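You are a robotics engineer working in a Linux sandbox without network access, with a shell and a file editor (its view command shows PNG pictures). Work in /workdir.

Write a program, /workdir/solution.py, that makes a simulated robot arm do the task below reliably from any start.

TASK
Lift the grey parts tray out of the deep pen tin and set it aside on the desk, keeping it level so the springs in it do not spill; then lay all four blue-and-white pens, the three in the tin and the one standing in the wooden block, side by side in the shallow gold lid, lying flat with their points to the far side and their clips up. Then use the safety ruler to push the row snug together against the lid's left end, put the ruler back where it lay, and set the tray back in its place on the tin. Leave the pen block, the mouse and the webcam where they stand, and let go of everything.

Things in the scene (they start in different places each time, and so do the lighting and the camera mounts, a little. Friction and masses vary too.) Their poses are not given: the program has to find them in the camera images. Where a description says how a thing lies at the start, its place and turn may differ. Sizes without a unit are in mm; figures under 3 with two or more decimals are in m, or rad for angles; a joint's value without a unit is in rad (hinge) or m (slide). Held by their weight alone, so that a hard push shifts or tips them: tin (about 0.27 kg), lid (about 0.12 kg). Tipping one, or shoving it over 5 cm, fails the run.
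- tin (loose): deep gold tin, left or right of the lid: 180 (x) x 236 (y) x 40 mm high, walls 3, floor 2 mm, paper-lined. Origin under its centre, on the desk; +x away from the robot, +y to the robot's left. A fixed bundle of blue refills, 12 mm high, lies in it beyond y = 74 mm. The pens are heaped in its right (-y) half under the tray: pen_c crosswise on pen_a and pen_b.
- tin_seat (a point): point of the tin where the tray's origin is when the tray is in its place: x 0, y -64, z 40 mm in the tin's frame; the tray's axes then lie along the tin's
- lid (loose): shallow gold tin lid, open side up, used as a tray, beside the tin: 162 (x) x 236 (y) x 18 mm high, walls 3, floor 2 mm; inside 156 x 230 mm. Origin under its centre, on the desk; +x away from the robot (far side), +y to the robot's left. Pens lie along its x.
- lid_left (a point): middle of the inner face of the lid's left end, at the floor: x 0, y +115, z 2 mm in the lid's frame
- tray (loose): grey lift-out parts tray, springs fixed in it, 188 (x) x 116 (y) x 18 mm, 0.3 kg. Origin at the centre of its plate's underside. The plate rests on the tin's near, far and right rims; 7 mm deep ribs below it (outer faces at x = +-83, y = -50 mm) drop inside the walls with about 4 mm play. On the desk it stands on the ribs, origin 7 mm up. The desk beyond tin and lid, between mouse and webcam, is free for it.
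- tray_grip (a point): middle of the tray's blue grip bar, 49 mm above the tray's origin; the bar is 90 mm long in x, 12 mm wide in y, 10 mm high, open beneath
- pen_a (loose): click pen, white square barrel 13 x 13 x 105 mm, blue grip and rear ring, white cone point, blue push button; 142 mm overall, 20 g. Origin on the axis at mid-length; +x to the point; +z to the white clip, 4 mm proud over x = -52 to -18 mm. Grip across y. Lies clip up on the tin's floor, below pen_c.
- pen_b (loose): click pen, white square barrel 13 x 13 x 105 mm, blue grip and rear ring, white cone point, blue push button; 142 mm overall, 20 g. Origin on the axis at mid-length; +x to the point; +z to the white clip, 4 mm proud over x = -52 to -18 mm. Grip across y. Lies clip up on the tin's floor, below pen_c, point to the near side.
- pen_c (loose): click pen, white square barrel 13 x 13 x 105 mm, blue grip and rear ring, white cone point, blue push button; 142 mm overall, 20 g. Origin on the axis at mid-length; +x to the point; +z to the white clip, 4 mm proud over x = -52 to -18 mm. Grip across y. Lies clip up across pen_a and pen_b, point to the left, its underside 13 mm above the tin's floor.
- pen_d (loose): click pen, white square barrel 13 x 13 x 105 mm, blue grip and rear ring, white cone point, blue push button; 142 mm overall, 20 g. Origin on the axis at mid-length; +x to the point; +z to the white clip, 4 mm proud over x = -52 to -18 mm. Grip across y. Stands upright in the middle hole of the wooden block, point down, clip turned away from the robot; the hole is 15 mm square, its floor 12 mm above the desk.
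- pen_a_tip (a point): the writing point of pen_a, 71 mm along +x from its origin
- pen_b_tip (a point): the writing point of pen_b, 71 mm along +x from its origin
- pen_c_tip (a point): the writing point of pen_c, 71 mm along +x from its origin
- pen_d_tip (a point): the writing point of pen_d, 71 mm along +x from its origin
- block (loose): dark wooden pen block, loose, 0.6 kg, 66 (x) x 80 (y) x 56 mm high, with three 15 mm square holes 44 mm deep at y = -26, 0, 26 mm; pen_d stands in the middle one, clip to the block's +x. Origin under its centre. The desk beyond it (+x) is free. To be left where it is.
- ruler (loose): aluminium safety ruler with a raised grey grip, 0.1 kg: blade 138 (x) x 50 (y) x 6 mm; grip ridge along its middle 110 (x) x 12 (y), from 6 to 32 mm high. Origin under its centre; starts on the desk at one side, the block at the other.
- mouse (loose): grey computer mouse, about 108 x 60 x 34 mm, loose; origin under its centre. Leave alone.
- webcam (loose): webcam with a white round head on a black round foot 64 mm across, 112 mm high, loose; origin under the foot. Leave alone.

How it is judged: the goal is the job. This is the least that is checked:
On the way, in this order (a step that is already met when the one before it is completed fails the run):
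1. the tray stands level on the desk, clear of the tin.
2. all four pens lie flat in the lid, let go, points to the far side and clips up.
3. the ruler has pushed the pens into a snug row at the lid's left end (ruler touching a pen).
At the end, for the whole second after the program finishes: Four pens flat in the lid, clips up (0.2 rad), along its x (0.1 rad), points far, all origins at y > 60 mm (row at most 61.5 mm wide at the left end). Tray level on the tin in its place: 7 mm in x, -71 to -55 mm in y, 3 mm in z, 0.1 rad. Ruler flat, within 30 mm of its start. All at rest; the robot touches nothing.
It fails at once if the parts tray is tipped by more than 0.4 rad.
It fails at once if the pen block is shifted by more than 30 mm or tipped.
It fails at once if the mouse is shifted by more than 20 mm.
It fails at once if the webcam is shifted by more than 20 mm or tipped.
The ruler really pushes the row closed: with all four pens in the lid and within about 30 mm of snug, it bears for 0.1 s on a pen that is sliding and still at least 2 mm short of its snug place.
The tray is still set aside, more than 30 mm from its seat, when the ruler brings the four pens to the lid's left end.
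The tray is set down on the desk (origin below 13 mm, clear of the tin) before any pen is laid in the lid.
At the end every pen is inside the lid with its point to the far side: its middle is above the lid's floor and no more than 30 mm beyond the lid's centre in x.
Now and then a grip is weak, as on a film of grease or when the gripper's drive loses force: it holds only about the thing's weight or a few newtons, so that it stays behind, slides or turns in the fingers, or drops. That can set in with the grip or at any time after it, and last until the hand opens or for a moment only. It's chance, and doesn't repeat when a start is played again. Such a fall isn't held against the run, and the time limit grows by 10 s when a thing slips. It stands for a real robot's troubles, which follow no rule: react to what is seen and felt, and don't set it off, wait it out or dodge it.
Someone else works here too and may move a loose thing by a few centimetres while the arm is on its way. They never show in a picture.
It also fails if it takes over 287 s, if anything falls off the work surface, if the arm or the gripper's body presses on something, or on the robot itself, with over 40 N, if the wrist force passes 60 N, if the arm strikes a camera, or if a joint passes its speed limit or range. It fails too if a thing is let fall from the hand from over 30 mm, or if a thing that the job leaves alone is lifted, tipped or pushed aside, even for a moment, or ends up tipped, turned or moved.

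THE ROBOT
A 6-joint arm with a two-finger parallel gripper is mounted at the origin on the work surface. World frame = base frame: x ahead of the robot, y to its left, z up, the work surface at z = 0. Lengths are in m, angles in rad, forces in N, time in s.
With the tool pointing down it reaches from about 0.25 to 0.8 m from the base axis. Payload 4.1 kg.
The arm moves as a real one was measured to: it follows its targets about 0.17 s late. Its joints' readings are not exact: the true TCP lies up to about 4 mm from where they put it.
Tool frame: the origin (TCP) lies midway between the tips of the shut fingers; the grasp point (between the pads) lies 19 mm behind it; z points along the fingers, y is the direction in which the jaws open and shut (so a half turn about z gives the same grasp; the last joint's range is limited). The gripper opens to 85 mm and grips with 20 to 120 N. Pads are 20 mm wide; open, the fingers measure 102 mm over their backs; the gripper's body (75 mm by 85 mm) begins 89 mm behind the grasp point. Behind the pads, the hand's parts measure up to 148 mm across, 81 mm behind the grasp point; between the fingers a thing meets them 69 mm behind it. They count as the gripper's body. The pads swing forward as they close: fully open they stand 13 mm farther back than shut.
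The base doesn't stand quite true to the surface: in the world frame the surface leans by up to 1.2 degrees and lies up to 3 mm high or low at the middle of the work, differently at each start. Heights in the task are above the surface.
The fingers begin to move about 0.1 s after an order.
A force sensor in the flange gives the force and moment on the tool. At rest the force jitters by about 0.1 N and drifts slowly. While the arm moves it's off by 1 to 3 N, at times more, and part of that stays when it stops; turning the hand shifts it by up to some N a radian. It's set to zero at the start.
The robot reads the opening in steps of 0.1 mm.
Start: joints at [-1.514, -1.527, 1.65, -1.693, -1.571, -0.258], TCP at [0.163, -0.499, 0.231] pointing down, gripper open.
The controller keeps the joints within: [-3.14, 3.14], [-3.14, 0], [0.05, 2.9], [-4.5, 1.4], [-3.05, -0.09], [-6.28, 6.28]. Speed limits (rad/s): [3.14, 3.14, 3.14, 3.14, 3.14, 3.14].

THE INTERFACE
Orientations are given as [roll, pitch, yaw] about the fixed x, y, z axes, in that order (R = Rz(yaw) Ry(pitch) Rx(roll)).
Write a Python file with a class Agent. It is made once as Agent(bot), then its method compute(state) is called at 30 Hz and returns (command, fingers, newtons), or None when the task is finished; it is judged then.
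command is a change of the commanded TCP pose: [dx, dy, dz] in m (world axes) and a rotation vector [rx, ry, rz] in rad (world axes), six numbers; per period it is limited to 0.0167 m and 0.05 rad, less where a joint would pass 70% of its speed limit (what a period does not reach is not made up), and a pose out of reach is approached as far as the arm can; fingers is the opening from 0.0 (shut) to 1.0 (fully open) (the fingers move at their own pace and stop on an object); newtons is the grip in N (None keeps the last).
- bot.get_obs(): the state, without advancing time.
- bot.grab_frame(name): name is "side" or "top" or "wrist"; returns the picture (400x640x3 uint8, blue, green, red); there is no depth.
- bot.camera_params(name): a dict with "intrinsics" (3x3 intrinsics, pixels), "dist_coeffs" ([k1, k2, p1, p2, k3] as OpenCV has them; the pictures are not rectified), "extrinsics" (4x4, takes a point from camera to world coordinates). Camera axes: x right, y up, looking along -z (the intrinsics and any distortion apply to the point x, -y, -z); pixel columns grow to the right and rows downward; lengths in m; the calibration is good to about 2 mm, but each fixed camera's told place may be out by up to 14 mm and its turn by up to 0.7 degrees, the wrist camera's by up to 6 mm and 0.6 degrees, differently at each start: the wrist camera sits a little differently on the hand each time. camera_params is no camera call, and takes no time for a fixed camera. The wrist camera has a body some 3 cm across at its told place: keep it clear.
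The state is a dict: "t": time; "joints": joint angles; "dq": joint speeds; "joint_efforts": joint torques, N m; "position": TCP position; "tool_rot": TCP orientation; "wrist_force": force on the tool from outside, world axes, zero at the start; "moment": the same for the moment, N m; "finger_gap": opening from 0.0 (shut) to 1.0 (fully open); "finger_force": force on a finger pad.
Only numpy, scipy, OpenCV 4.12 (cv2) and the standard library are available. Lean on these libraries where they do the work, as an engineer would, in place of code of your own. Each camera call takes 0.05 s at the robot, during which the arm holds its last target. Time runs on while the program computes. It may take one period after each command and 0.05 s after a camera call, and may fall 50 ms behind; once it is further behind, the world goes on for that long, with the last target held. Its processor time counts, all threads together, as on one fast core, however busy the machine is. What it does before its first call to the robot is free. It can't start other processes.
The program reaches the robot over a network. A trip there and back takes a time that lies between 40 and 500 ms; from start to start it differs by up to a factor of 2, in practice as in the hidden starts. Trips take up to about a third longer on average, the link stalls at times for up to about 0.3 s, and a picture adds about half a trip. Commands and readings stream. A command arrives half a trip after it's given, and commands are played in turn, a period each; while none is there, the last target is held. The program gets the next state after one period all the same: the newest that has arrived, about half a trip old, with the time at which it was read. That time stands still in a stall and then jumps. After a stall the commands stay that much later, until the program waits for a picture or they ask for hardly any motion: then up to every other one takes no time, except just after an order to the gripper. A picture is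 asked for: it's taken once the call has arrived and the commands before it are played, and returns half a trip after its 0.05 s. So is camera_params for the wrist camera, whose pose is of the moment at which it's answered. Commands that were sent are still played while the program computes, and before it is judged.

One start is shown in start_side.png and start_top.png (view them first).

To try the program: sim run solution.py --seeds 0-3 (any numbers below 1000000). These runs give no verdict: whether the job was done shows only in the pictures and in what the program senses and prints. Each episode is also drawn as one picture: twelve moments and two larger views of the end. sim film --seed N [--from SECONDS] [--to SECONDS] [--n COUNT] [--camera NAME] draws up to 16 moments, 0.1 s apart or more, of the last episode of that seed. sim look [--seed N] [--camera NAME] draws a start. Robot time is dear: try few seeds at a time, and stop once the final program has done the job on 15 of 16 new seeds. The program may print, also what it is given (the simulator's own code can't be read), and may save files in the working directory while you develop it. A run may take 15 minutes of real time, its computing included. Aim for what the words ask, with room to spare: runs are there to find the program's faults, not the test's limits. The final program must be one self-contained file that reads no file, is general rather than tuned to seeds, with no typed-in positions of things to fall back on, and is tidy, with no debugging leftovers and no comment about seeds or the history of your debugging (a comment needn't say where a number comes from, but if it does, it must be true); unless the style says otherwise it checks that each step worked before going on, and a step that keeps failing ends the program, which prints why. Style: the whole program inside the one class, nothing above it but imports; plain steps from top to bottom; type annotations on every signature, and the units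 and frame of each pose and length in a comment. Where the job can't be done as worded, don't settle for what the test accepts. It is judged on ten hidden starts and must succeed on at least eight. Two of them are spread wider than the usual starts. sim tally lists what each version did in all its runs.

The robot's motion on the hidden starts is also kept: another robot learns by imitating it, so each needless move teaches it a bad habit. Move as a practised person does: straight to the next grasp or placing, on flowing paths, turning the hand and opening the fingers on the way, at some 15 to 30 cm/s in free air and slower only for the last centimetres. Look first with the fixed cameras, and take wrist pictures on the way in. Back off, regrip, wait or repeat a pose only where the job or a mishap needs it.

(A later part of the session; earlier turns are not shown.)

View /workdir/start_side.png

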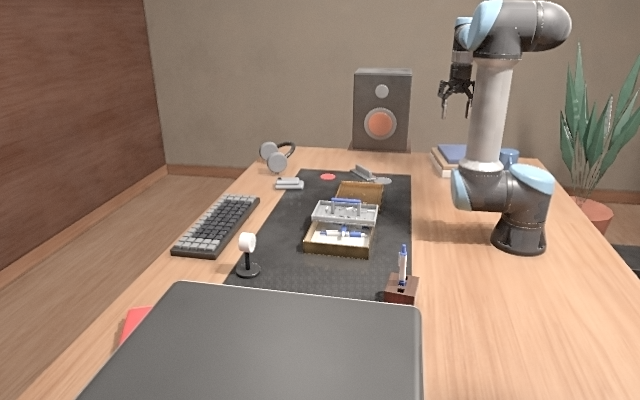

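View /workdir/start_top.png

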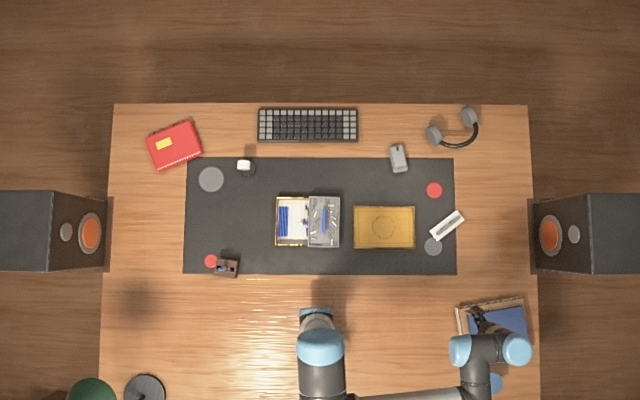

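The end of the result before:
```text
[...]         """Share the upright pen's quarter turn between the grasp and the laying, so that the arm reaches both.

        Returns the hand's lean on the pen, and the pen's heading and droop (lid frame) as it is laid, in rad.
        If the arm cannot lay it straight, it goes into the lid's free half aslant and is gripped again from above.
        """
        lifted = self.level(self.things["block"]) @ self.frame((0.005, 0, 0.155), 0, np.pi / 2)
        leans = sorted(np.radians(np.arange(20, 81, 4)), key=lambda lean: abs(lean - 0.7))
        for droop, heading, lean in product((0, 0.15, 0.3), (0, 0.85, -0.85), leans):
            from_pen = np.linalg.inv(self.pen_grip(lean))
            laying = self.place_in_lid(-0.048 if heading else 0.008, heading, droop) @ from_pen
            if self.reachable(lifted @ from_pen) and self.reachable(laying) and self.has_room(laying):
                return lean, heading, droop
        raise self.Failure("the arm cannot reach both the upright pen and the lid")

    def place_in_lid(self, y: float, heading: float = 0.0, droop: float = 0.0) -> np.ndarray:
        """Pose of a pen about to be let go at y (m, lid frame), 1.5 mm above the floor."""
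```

```bash
cd /workdir && cp solution.py sol_v10.py && cat > e.py <<'E'
from ed import Ed
e=Ed('solution.py')
R=e.rep
R('''    Poses are 4x4 matrices in m, in the world frame unless a comment names another; angles are in rad.
''','''    Poses are 4x4 matrices. Lengths are in m and in the world frame, and angles in rad, unless a comment says
    otherwise; an offset multiplied onto a pose from the right is in that pose's own frame.
''')
R('''    # What the cameras look for: boxes of (colour, centre, size), in mm in the thing's own frame.''','''    # What the cameras look for: boxes of (colour, centre, size), in mm in the thing's own frame.''')
R('''            matches = self.search(view, model, desk[likely], [self.frame((0, 0, 0), yaw) for yaw in yaws], spacing, blur,
                                  bias=bias[likely])''','''            matches = self.search(view, model, desk[likely], self.turns(yaws), spacing, blur, bias=bias[likely])''')
R('''                 bias: np.ndarray = np.zeros(len(desk))) -> None:
''','''                 bias: np.ndarray = np.zeros(len(desk))) -> None:
            """Note the best match of a model on the likely places of the desk that are not yet taken."""
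''')
R("# The block's outline can be faint, so its colours count too: dark brown all round, with the blue pen in the middle.","# The block's outline can be faint, so its colours count too: dark brown, with the blue pen in the middle.")
R("for x, y in product((-1, 1), (-1, 0, 1))]\n        light","for x, y in product((-1, 1), (-1, 0, 1))]  # m, world offsets\n        light")
R('''                    - 3 * np.maximum(redness.max(axis=0) - 0.3, 0) - np.maximum(light''','''                    - 3 * np.maximum(redness.max(axis=0) - 0.3, 0)
                    - np.maximum(light''')
R('''        find("block", self.BLOCK, beside & other_side & (likeness > 0.2), np''','''        likely = beside & other_side & (likeness > 0.2)
        find("block", self.BLOCK, likely, np''')
R('''        white = tint("any", [(0, 0, 0.1)])[0] / 255
        find("webcam", self.WEBCAM, (ahead > 0.08) & (np.hypot(*desk.T[:2]) < 0.9) & (tint("pale", [(0, 0, 0.1)])[0] > 80), np.arange(0, np.pi, 0.4), 0.015, bias=white)''','''        head = [(0, 0, 0.1)]  # m, world offset
        likely = (ahead > 0.08) & (np.hypot(*desk.T[:2]) < 0.9) & (tint("pale", head)[0] > 80)
        find("webcam", self.WEBCAM, likely, np.arange(0, np.pi, 0.4), 0.015, bias=tint("any", head)[0] / 255)''')
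R('''        self.things["tray"] = self.things["tin"] @ self.frame((0, -0.064, 0.04))''','''        self.things["tray"] = self.things["tin"] @ self.frame((0, -0.064, 0.04))  # m, tin frame''')
R('''        self.loose_pens = [self.things["tin"] @ self.frame((0, -0.045, 0.02), np.pi / 2)]  # the crosswise pen is on top
''','''        top_of_heap = self.frame((0, -0.045, 0.02), np.pi / 2)  # m, tin frame: where to look for the crosswise pen
        self.loose_pens = [self.things["tin"] @ top_of_heap]
''')
R('''    def job(self) -> Steps:
''','''    def job(self) -> Steps:
        """The whole task, step by step."""
''')
R('''    def set_tray_aside(self) -> Steps:
''','''    def set_tray_aside(self) -> Steps:
        """Lift the tray off the tin and stand it on bare desk."""
''')
R('''    def tray_is_aside(self) -> bool:
''','''    def tray_is_aside(self) -> bool:
        """Whether the tray stands on the desk, clear of tin and lid."""
''')
R('''    def put_tray_back(self) -> Steps:
''','''    def put_tray_back(self) -> Steps:
        """Set the tray on the tin, and check with a picture that it sits in its place."""
''')
R('''    def tray_is_seated(self) -> bool:
''','''    def tray_is_seated(self) -> bool:
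        """Whether the tray was last seen in its place on the tin."""
''')
R("placed[:3, 3] - (0, -0.063, 0.039)","placed[:3, 3] - (0, -0.063, 0.039)  # m, tin frame")
R('''    def grasp_tray(self) -> Steps:
''','''    def grasp_tray(self) -> Steps:
        """Grip the tray's bar; the next move first lifts its ribs clear of the tin."""
''')
R('''self.frame((-0.035, 0, 0.11)), 0.036)''','''self.frame((-0.035, 0, 0.11)), 0.036)  # m, tray frame''')
R('''(("", (0, 0, 9), (190, 122, 18)),))''','''(("", (0, 0, 9), (190, 122, 18)),))  # mm, tray frame''')
R('''        behind_lid = self.apply(lid, self.grid((-0.22, 0, 0), 0.14, 0.06, 0.02))  # room for the tilted hand''','''        behind_lid = self.apply(lid, self.grid((-0.22, 0, 0), 0.14, 0.06, 0.02))  # m, lid frame: for the tilted hand''')
R('''                    if "upright pen" not in self.things or self.distance("block", self.things["block"], fallen[:3, 3]) > 0:''','''                    over_block = self.distance("block", self.things["block"], fallen[:3, 3]) == 0
                    if not (over_block and "upright pen" in self.things):''')
R('''    def move_lying_pen(self) -> Steps:
''','''    def move_lying_pen(self) -> Steps:
        """Measure the next loose pen from above, and bring it to the lid."""
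''')
R("self.frame((-0.035, 0, 0.075)), 0.024)","self.frame((-0.035, 0, 0.075)), 0.024)  # m, pen frame")
R('''        chosen = min(on_top or near, key=lambda pen: np.linalg.norm(pen[:2, [0, 3]] * (0.03, 1) - expected[:2, [0, 3]] * (0.03, 1)))
''','''        chosen = min(on_top or near, key=lambda pen: self.grips_apart(pen, expected))
''')
R('''        self.loose_pens = sorted((pen for pen in pens if pen is not chosen), key=lambda pen: abs(self.heading(pen))) + unseen
''','''        others = [pen for pen in pens if pen is not chosen]
        self.loose_pens = sorted(others, key=lambda pen: abs(self.heading(pen))) + unseen
''')
R('''        rise = chosen[2, 3] - self.floor_under(chosen)
        resting = min((0.0065, 0.0195), key=lambda height: abs(height + 0.002 - rise))  # m: on the floor, or on other pens
        if -0.0045 < rise - resting < 0.009:  # one view tends to put a pen too high
''','''
        # One view tends to put a pen too high, so its height (m over the floor) is taken from what it can lie on.
        rise = chosen[2, 3] - self.floor_under(chosen)
        resting = 0.0065 if rise < 0.015 else 0.0195
        if -0.0045 < rise - resting < 0.009:
''')
R('''        return self.fit([view], self.PEN, self.raised(chosen, max(0.0, 0.002 - rise)), (0.003, 0.003, 0, 0, 0, 0.03), (3, 2))[0]
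''','''        chosen = self.raised(chosen, max(0.0, 0.002 - rise))
        return self.fit([view], self.PEN, chosen, (0.003, 0.003, 0, 0, 0, 0.03), (3, 2))[0]

    @staticmethod
    def grips_apart(pen: np.ndarray, other: np.ndarray) -> float:
        """Level distance (m) between the blue grips of two pens."""
        return float(np.linalg.norm((pen - other)[:2] @ (0.036, 0, 0, 1)))
''')
R("all(np.linalg.norm((pen - other)[:2] @ (0.036, 0, 0, 1)) > 0.008 for other in pens)","all(self.grips_apart(pen, other) > 0.008 for other in pens)")
R("Whether a pen lies level, on a floor or crosswise on the heap in the tin, so that one view gives its height.","Whether a pen lies level, on a floor or crosswise on the heap in the tin, so that one view is enough.")
R('''                 for other in self.pens_in_view if other[2, 3] < pen[2, 3] + 0.03 and other[2, 3] > pen[2, 3] - 0.007]''','''                 for other in self.pens_in_view if -0.007 < other[2, 3] - pen[2, 3] < 0.03]''')
R('''        room = np.maximum(np.abs(ahead) - 0.0105, np.abs(left) - np.interp(up, (0.025, 0.055, 0.07), (0.0165, 0.022, 0.04)))
''','''        finger_back = np.interp(up, (0.025, 0.055, 0.07), (0.0165, 0.022, 0.04))  # m, hand frame
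        room = np.maximum(np.abs(ahead) - 0.0105, np.abs(left) - finger_back)
''')
R('''        x = max(np.arange(-0.007, 0.022, 0.0035), key=lambda x: min(self.finger_room(pen, x)[0], 0.006) - 0.05 * abs(x))  # m, pen frame
''','''        along = np.arange(-0.007, 0.022, 0.0035)  # m, pen frame: near the middle, and off the clip
        x = max(along, key=lambda x: min(self.finger_room(pen, x)[0], 0.006) - 0.05 * abs(x))
''')
R("Add a view from one side; returns the pen's pose and the way (1, -1 or 0) to roll it about its x for the clip.","Add a view from one side; returns the pen's pose and the way (1, -1 or 0) to roll its clip upwards.")
R("@ self.frame((-0.045, 0, 0.095))","@ self.frame((-0.045, 0, 0.095))  # m, pen frame")
R('''        turns = [self.frame((0, 0, 0), self.heading(pen), pitch) for pitch in np.arange(-0.5, 0.51, 0.025)]
        rough, _ = self.search(aslant, self.PEN_ASLANT + self.BARREL, places, turns, 0.005, 1.5)[0]
        pen, agreement = self.fit([above, aslant], self.PEN_ASLANT + self.BARREL, rough,''','''        turns = self.turns([self.heading(pen)], np.arange(-0.5, 0.51, 0.025))
        model = self.PEN_ASLANT + self.BARREL
        rough, _ = self.search(aslant, model, places, turns, 0.005, 1.5)[0]
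        pen, agreement = self.fit([above, aslant], model, rough,''')
R("Press the shut fingertips on a pen and draw it to its left (side 1) or right (-1), to make room for a grasp.","Press the shut fingertips on a pen and draw it to its left (side 1) or right (-1), to make room.")
R('''    def move_upright_pen(self) -> Steps:
''','''    def move_upright_pen(self) -> Steps:
        """Draw the pen out of the block with a leaning hand, and bring it to the lid."""
''')
R("pen = block @ self.frame((0, 0, 0.083), 0, np.pi / 2)","pen = block @ self.frame((0, 0, 0.083), 0, np.pi / 2)  # m, block frame")
R("@ self.frame((0.005, 0, 0.155), 0, np.pi / 2)","@ self.frame((0.005, 0, 0.155), 0, np.pi / 2)  # m, block frame")
R('''            yield from self.move([(self.raised(hand, 0.035), self.BRISK), (self.raised(hand, 0.007), self.BRISK), (hand, self.SLOW)])''','''            legs = [(self.raised(hand, rise), self.BRISK) for rise in (0.035, 0.007)]
            yield from self.move(legs + [(hand, self.SLOW)])''')
R('''    def inspect_lid(self) -> Steps:
        self.read_row((yield from self.visit("lid", self.frame((-0.055, 0.02, 0.115)), 0.03)))''','''    def inspect_lid(self) -> Steps:
        """See how the pens lie in the lid."""
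        self.read_row((yield from self.visit("lid", self.frame((-0.055, 0.02, 0.115)), 0.03)))  # m, lid frame''')
R("        x, y, z = placed[:3, 3]\n","        x, y, z = placed[:3, 3]  # m, lid frame\n")
R("Whether the stripe in front of the clip shows on the pose's +z face, as a line darker and bluer than its sides.","Whether the stripe before the clip shows on the pose's +z face, as a line darker and bluer than its sides.")
R('''        light, blue = (np.median(self.sample(self.channel(view, colour), self.project(view, self.apply(pen, lines))), axis=1)
                       for colour in ("any", "blue"))''','''        pixels = self.project(view, self.apply(pen, lines))
        light, blue = (np.median(self.sample(self.channel(view, colour), pixels), axis=1) for colour in ("any", "blue"))''')
R('''(("", (0, 0, 49), (100, 24, 12)),))''','''(("", (0, 0, 49), (100, 24, 12)),))  # mm, tray frame: its blue bar''')
R('''        depth = cv2.distanceTransform(cv2.morphologyEx(self.blue_mask(rest), cv2.MORPH_CLOSE, np.ones((3, 3))), cv2.DIST_L2, 3)
''','''        blue = cv2.morphologyEx(self.blue_mask(rest), cv2.MORPH_CLOSE, np.ones((3, 3)))
        depth = cv2.distanceTransform(blue, cv2.DIST_L2, 3)
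''')
R("self.match_pens(view, self.PEN, cores[::2], yaws, 1)","self.match_pens(view, self.PEN, cores[::2], self.turns(yaws), 1)")
R("cores[::2], np.arange(0, 2 * np.pi, 0.06), 5)","cores[::2], self.turns(np.arange(0, 2 * np.pi, 0.06)), 5)")
e.between('''        pens = [pen for rise, pitch in''','''        about_grip''','''        for rise, pitch in ((0.047, -0.3), (0.047, 0), (0.022, -0.1)):  # m and rad, tin frame: on the rim or lower
            grips = self.unproject(view, pixels, tin[2, 3] + rise)
            turns = self.turns(np.arange(0, 2 * np.pi, 0.05), [pitch])
            pens = self.match_pens(view, self.PEN + self.BARREL, grips, turns, 2, least=0.55)
            if pens:
                return [self.level(pens[0])]
        return []

    def match_pens(self, view: View, body: tuple, grips: np.ndarray, turns: list[np.ndarray], count: int,
                   least: float = 0.42) -> list[np.ndarray]:
        """Poses of up to count pens with their grips among some places (m, world) and at least so much agreement."""
''')
R("about_grip = tuple((colour, (x - 36, y, z), size) for colour, (x, y, z), size in body + self.STRIPE)","about_grip = self.centred(body + self.STRIPE, (36, 0, 0))  # mm, pen frame")
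R("grips, [self.frame((0, 0, 0), yaw, pitch) for yaw in yaws], 0.008","grips, turns, 0.008")
R('''self.frame((-0.03, 0, 0.09)), 0.03)''','''self.frame((-0.03, 0, 0.09)), 0.03)  # m, ruler frame''')
R('''    def needs_push(self) -> bool:
''','''    def needs_push(self) -> bool:
        """Whether the four pens were last seen lying properly, but not yet snug."""
''')
R("Hand pose with the ruler's left edge at y = edge and its underside at rise over the floor (m, lid frame).","Hand pose with the ruler's left edge at y = edge and its underside rise over the floor (m, lid frame).")
R("edge = min(self.row) - 0.025","edge = min(self.row) - 0.025  # m, lid frame")
R("0.115 - 4 * 0.013 + 0.001","0.115 - 4 * 0.013 + 0.001  # m, lid frame")
R("descent = [(0.035, self.BRISK), (0.01, self.BRISK), (0.0035, self.SLOW)]","descent = [(0.035, self.BRISK), (0.01, self.BRISK), (0.0035, self.SLOW)]  # m over the floor, m/s")
R('''        yaw = min((y for y in yaw + 2 * np.pi * np.arange(-1, 2) if abs(y) < 4.2), key=lambda y: abs(y - self.target[3]))
''','''        yaws = yaw + 2 * np.pi * np.arange(-1, 2)
        yaw = min(yaws[np.abs(yaws) < 4.2], key=lambda other: abs(other - self.target[3]))
''')
R('''    def commanded(self) -> np.ndarray:
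''','''    def commanded(self) -> np.ndarray:
        """The hand's pose as last commanded."""
''')
R('''touch: bool = False, opening: float | None = None) -> Steps:''','''touch: bool = False,
             opening: float | None = None) -> Steps:''')
R('''            times.append(times[-1] + max(np.linalg.norm(change[:3]) / speed, np.linalg.norm(change[3:] / self.TURN_RATES), 1e-3))''','''            shift, turn = np.linalg.norm(change[:3]) / speed, np.linalg.norm(change[3:] / self.TURN_RATES)  # s
            times.append(times[-1] + max(shift, turn, 1e-3))''')
R('''            if moment > 0.3 and np.linalg.norm(np.maximum(self.forces[-1] - self.forces[0], (-np.inf, -np.inf, 0))) > 18:''','''            blow = np.maximum(self.forces[-1] - self.forces[0], (-np.inf, -np.inf, 0))  # N, world: sideways or up
            if moment > 0.3 and np.linalg.norm(blow) > 18:''')
R('''        radius, hang = {None: (0.05, 0.0), "pen": (0.085, 0.008), "ruler": (0.085, 0.015), "tray": (0.11, 0.04)}[self.load]  # m
''','''        radius, hang = self.CARRIED[self.load]
''')
R('''    PERIOD = ''','''    # How far the fingers or their load reach out from the TCP and down from it, m.
    CARRIED = {None: (0.05, 0.0), "pen": (0.085, 0.008), "ruler": (0.085, 0.015), "tray": (0.11, 0.04)}

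    PERIOD = ''')
R("Grip a thing at a pose so that it lies at grip (hand frame), the last run_in (m) straight along a way (world).","Grip a thing at a pose so that it lies at grip (hand frame), going the last run_in (m) along a way (world).")
R("Grip the tray or ruler; handle and tips are the heights (m, its frame) of its handle's middle and of the TCP.","Grip the tray or ruler; handle and tips are the heights (m, its frame) of its handle and of the TCP.")
e.between('''        return (yield from self.move([(self.raised(hand, above + 0.025)''','''    def set_down''','''        stages = ((above + 0.025, self.BRISK), (above + 0.007, self.BRISK), (above, self.SLOW), (-below, self.CREEP))
        return (yield from self.move([(self.raised(hand, rise), speed) for rise, speed in stages], touch=True))

''')
R('''        slope = np.arccos((span ** 2 + forearm ** 2 - upper_arm ** 2) / (2 * span * forearm)) - np.arctan2(height - shoulder, out)
''','''        slope = (np.arccos((span ** 2 + forearm ** 2 - upper_arm ** 2) / (2 * span * forearm))
                 - np.arctan2(height - shoulder, out))
''')
e.between('''        sections = ((0.015''','''    # ------------------------------------------------------------------ looking''','''        sections = ((0.015, 0.045, 0.07), (0.02, 0.07, 0.1), (0.038, 0.043, 0.108), (0.04, 0.043, 0.17),
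                    (0.06, 0.06, 0.3))  # m, hand frame: half sizes in x and y at heights z
        points = self.apply(hand, [(i * x, j * y, z) for x, y, z in sections for i, j in product((-1, 0, 1), repeat=2)])
        for name, pose in self.things.items():
            if name != "pen":
                low = points[points[:, 2] < pose[2, 3] + self.BULK[name][2] + 0.008]
                if np.any(self.distance(name, pose, low) < 0.02):
                    return False
        return bool(points[:, 2].min() > self.desk_height(hand[:3, 3]) + 0.02)

''')
e.between('''        inner = 500 * self.gap()''','''        if self.load:
            self.check_load()''','''        inner = 500 * self.gap()  # mm, hand frame, as are the boxes round the fingers and their links
        for side in (-1, 1):
            self.hide(view, hand, (("", (0, side * (inner + 4), 33), (22, 10, 66)),
                                   ("", (0, side * (inner + 10), 75), (20, 20, 40)),
                                   ("", (-5, side * (inner + 22), 93), (32, 44, 36)),
                                   ("", (-20, side * 40, 105), (46, 80, 20))))
''')
R('''            turns = [self.frame(-pose[:3, 3]) @ pose @ self.frame((0, 0, 0), 0, pitch) for pitch in np.arange(-0.6, 0.61, 0.05)]
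            shifts = self.grid((0, 0, 0), 0.04, 0.016, 0.0015)[:, (0, 2, 1)]''','''            turns = [self.frame(-pose[:3, 3]) @ pose @ turn for turn in self.turns([0], np.arange(-0.6, 0.61, 0.05))]
            shifts = self.grid((0, 0, 0), 0.04, 0.016, 0.0015)[:, (0, 2, 1)]  # m, the load's frame: along the pads''')
R('''        cover = {"pen": ((0, 0, 0), (146, 18, 18)), "ruler": ((0, 0, 3), (142, 54, 6)), "tray": ((0, 0, 9), (192, 122, 18))}''','''        cover = {"pen": ((0, 0, 0), (146, 18, 18)), "ruler": ((0, 0, 3), (142, 54, 6)),
                 "tray": ((0, 0, 9), (192, 122, 18))}  # mm, the load's frame''')
R("        turns = [self.frame((0, 0, 0), self.heading(last) + yaw) for yaw in np.arange(-turn, turn + 0.01, 0.05)]","        turns = self.turns(self.heading(last) + np.arange(-turn, turn + 0.01, 0.05))")
R('''        radius, step, turn = (0.15, 0.006, 1.57 if name in ("ruler", "tray") else 0.6) if wide else (0.065, 0.0035, 0.3)
''','''        radius, step = (0.15, 0.006) if wide else (0.065, 0.0035)  # m
        turn = (1.57 if name in ("ruler", "tray") else 0.6) if wide else 0.3
''')
R('''            rough, _ = self.fit([view], rough_model[:1 if name == "tin" else None], rough, (0.005''','''            body = self.TIN if name == "tin" else rough_model
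            rough, _ = self.fit([view], body, rough, (0.005''')
e.between('''        top = {"tray": 49''','''            pose, agreement = self.fit([view], model, tilted''','''        top, rough_model, model = {"tray": (49, self.BAR, self.BAR + self.TRAY_RIM),
                                   "ruler": (19, self.RULER_ANYWHERE, self.RULER_ANYWHERE)}[name]
        rough_model, model = (self.centred(boxes, (0, 0, top)) for boxes in (rough_model, model))  # mm: on the handle
        last = self.things[name]
        places = self.grid((*last[:2, 3], self.desk_height(last[:3, 3]) + top / 1000 + 0.015), radius, radius, 0.003)
        around = self.project(view, places + self.grid((0, 0, 0), 0.025, 0.025, 0.005)[:, None])
        places = places[self.sample(self.grey_mask(view), around).mean(axis=0) > self.GREY_SHARE[name]]
        turns, slants = self.turns(self.heading(last) + np.arange(-0.9, 0.91, 0.06)), np.arange(-0.36, 0.37, 0.12)
        fits = [(last, 0.0)]
        for rough, _ in self.search(view, rough_model, places, turns, 0.012, 2.0, 5):
            ray = (view.eye - rough[:3, 3]) / (view.eye[2] - rough[2, 3])
            nearby = np.vstack([self.grid(rough[:3, 3] + rise * ray, 0.006, 0.006, 0.002)
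                                for rise in np.arange(-0.018, 0.03, 0.006)])
            tilts = self.turns([self.heading(rough)], slants, slants)
            tilted, _ = self.search(view, model, nearby, tilts, 0.012, 1.5)[0]
''')
R('''        slope = np.linalg.solve(spread[:, :2].T @ spread[:, :2] + 0.01 * np.eye(2), spread[:, :2].T @ spread[:, 2] + 0.01 * seen_slope)''','''        slope = np.linalg.solve(spread[:, :2].T @ spread[:, :2] + 0.01 * np.eye(2),
                                spread[:, :2].T @ spread[:, 2] + 0.01 * seen_slope)''')
R('''[cv2.Sobel(smooth, cv2.CV_32F, i, 1 - i, scale=scale) * view.free for i in (1, 0)]''','''[cv2.Sobel(smooth, cv2.CV_32F, i, 1 - i, scale=scale) * view.free
                                        for i in (1, 0)]''')
R("Points spacing (m) apart on a box's silhouette (m, the thing's frame), and their outward normals in the picture.","Points spacing (m) apart on a box's silhouette (m, the thing's frame), and their normals in the picture.")
R("The best distinct poses of a model among places (m, world) and turns, with their edge scores (0 to 1) plus bias.","The best distinct poses of a model among places (m, world) and turns, with edge scores (0 to 1) plus bias.")
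R(".sum(axis=0)  # hidden points are neutral",".sum(axis=0)  # hidden: neutral")
R("The model's visible outline points (m, its frame), and normal, pixel and strength of an edge within reach (pixels).","The model's outline points in sight (m, its frame), and normal, pixel and strength of an edge near each.")
R('''leeway: ArrayLike, reaches: tuple) -> tuple[np.ndarray, float]:''','''leeway: ArrayLike,
            reaches: tuple) -> tuple[np.ndarray, float]:''')
R('''then turns about them in rad.
''','''then turns about them in rad.
        reaches are how far (pixels) edges are looked for, round by round.
''')
R('''    @staticmethod
    def apply(''','''    def turns(self, yaws: ArrayLike, pitches: ArrayLike = (0,), rolls: ArrayLike = (0,)) -> list[np.ndarray]:
        """Poses at the origin for every combination of the angles."""
        return [self.frame((0, 0, 0), *angles) for angles in product(yaws, pitches, rolls)]

    @staticmethod
    def centred(model: tuple, point: ArrayLike) -> tuple:
        """The model with its origin moved to a point (mm, its frame)."""
        return tuple((colour, np.subtract(centre, point), size) for colour, centre, size in model)

    @staticmethod
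    def apply(''')
e.save()
E
python3 e.py; awk 'length>120 {print NR": "$0}' solution.py; sed -n 15,125p solution.py; python3 tt.py 0 20 | tail -3
```

```text
class Agent:
    """Sets the tray aside, lays four pens in the lid, closes the row with the ruler and puts both back.

    Poses are 4x4 matrices. Lengths are in m and in the world frame, and angles in rad, unless a comment says
    otherwise; an offset multiplied onto a pose from the right is in that pose's own frame.
    The hand frame has its origin at the TCP, z back along the fingers and x towards the wrist camera,
    so a hand that points straight down has a level pose. Steps are generators of one command per period.
    """

    Steps = Generator[tuple, None, Any]

    class Mishap(Exception):
        """A step went wrong and may be tried again."""

    class Failure(Exception):
        """The job cannot be finished."""

    class View(NamedTuple):
        image: np.ndarray       # undistorted BGR
        projection: np.ndarray  # 3x4, world (m) to pixels
        eye: np.ndarray         # camera position, m, world
        free: np.ndarray        # 1 where neither the hand nor the border hides the scene
        cache: dict             # colour channels and their gradients

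    # Weights of blue, green and red that bring out a colour; edges in "any" may have either sign.
    COLOURS = {"gold": (-1, 1.5, -0.5), "shiny": (-0.4, 0.9, 0.1), "blue": (1, -0.5, -0.5), "red": (0, -1, 1),
               "pale": (1.4, 0, -0.6), "cool": (0.7, 0, -1), "dark": (-0.3, -0.3, -0.4), "any": (0.2, 0.3, 0.5)}
    CLEAR_EDGE = 30.0  # grey levels

    # What the cameras look for: boxes of (colour, centre, size), in mm in the thing's own frame.
    LID = (("gold", (0, 0, 9), (162, 236, 18)),)
    LID_RIM = (("shiny", (0, 0, 18), (162, 236, 0)),)
    TIN = (("gold", (0, 0, 20), (180, 236, 40)),)
    TIN_RIM = (("shiny", (0, 0, 40), (180, 236, 0)),)
    REFILLS = (("blue", (0, 92, 8), (120, 34, 12)),)
    SEATED_BAR = (("blue", (0, -64, 89), (88, 12, 10)),)
    BAR = (("blue", (0, 0, 49), (87.3, 11.3, 8)),)
    TRAY_RIM = (("any", (0, 0, 18), (188, 116, 0)), ("any", (0, 0, 18), (181, 109, 0)))
    RULER = (("pale", (0, 0, 3), (138, 50, 6)),)
    RIDGE = (("any", (0, 0, 19), (110, 12, 26)),)
    RULER_ANYWHERE = (("any", (0, 0, 6), (138, 50, 0)), ("dark", (0, 0, 22), (110, 12, 20)))
    BLOCK = (("any", (0, 0, 56), (66, 80, 0)), ("dark", (0, 26, 56), (15, 15, 0)), ("dark", (0, -26, 56), (15, 15, 0)))
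    WEBCAM = (("pale", (0, 0, 92), (34, 42, 20)),)
    PEN = (("blue", (35.8, 0, 0), (32.2, 12.2, 9)), ("blue", (-62.3, 0, 0), (16.6, 6, 3)))
    PEN_ASLANT = (("blue", (35.8, 0, 0), (32.2, 11, 11)), ("blue", (-62.3, 0, 0), (16.6, 5, 5)))
    BARREL = (("any", (-18, 0, 0), (68, 12, 12)),)
    STRIPE = (("blue", (-2.5, 0, 6.5), (29.5, 3.2, 0)),)
    OPEN_PADS = (("cool", (0, 45.75, 29.6), (20, 6.5, 28)), ("cool", (0, -45.75, 29.6), (20, 6.5, 28)))

    # For the wrist camera: the model that finds a thing, the one that then measures it, and the share that must agree.
    MODELS = {"lid": (LID, LID_RIM, 0.78), "tin": (TIN + REFILLS, TIN_RIM, 0.75), "tray": (BAR, BAR + TRAY_RIM, 0.6),
              "ruler": (RULER, RULER, 0.6), "block": (BLOCK, BLOCK, 0.55), "pen": (PEN + STRIPE, PEN + STRIPE, 0.5)}

    GREY_SHARE = {"tray": 0.55, "ruler": 0.93}  # of the picture around their handles, at least

    # Room that things take: half length, half width and height, m, in their own frames.
    BULK = {"tin": (0.09, 0.118, 0.04), "lid": (0.081, 0.118, 0.018), "tray": (0.094, 0.058, 0.054),
            "ruler": (0.069, 0.025, 0.032), "block": (0.033, 0.04, 0.056), "webcam": (0.035, 0.035, 0.112),
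            "upright pen": (0.012, 0.01, 0.154)}

    # How far the fingers or their load reach out from the TCP and down from it, m.
    CARRIED = {None: (0.05, 0.0), "pen": (0.085, 0.008), "ruler": (0.085, 0.015), "tray": (0.11, 0.04)}

    PERIOD = 1 / 30                                  # s
    FAST, BRISK, SLOW, CREEP = 0.28, 0.15, 0.04, 0.004  # m/s
    TURN_RATES = (1.35, 0.8, 0.8)                    # rad/s of yaw, pitch and roll
    GRIP = 22.0                                      # N; light, so that a load slides before the wrist is overloaded
    FLIP = np.diag([1.0, -1.0, -1.0, 1.0])           # tool to hand frame, and told to OpenCV camera axes
    PEN_RISE = 0.0085                                # m, a lying pen's axis above the tin's or lid's origin

    def __init__(self, bot: Any) -> None:
        self.bot = bot
        self.state: dict = {}
        self.forces: deque = deque(maxlen=12)      # latest wrist forces, N, world
        self.target = np.zeros(6)                  # commanded hand pose: x, y, z (m, world), yaw, pitch, roll
        self.opening = 0.085                       # m, ordered jaw gap
        self.load: str | None = None               # name of the thing carried
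        self.grip = np.eye(4)                      # its pose in the hand frame
        self.gaps: list[float] = []                # m, jaw gaps read since it was gripped
        self.grip_sure = True                      # False if that pose may be out, so that touch must guide the load
        self.fallen: str | None = None             # name of a thing that slipped and may now lie tilted
        self.lift = 0.0                            # m, world height to rise to before the next move sideways
        self.lens: dict = {}
        self.mount = np.eye(4)                     # wrist camera in the hand frame
        self.things: dict[str, np.ndarray] = {}    # last known pose of each thing
        self.levels: dict[str, np.ndarray] = {}    # measured points of the desk, m, world
        self.clutter = np.zeros((0, 3))            # points where the top camera saw no bare desk, m, world
        self.tin_from_above = np.zeros(3)          # where that camera saw the tin, m, world
        self.tray_spot = np.eye(4)                 # where the tray is set aside
        self.loose_pens: list[np.ndarray] = []     # poses of lying pens still to be fetched
        self.pens_in_view: list[np.ndarray] = []   # poses of all pens in the last picture searched for them
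        self.next_place = 0.092                    # m, lid frame: y at which the next pen should fit
        self.row: list[float] = []                 # m, lid frame: y of each pen seen lying properly
        self.ruler_home: np.ndarray | None = None
        self.steps = self.job()

    def compute(self, state: dict) -> tuple | None:
        self.state = state
        self.forces.append(np.asarray(state["wrist_force"]))
        try:
            return next(self.steps, None)
        except self.Failure as reason:
            print(f"Stopped at {state['t']:.1f} s: {reason}")
            return None

    # ------------------------------------------------------------------ the job

    def job(self) -> Steps:
        """The whole task, step by step."""
        self.target = self.to_vector(self.hand())
        self.survey()
8 [0.72, 0.78, 0.87, 1.49, 1.98] [0.06, 0.24, 0.52, 1.15, 1.58] [0.22 0.07] [0.63 0.   0.  ] [0.37 0.37] 0.4 0.09 0.0
16 [0.85, 0.86, 0.72, 1.52, 1.96] [0.25, 0.32, 0.57, 0.59, 1.39] [-0.22  0.05] [0.7 0.  0. ] [ 0.44 -0.49] 0.49 0.09 0.0
aslant 0.25
```

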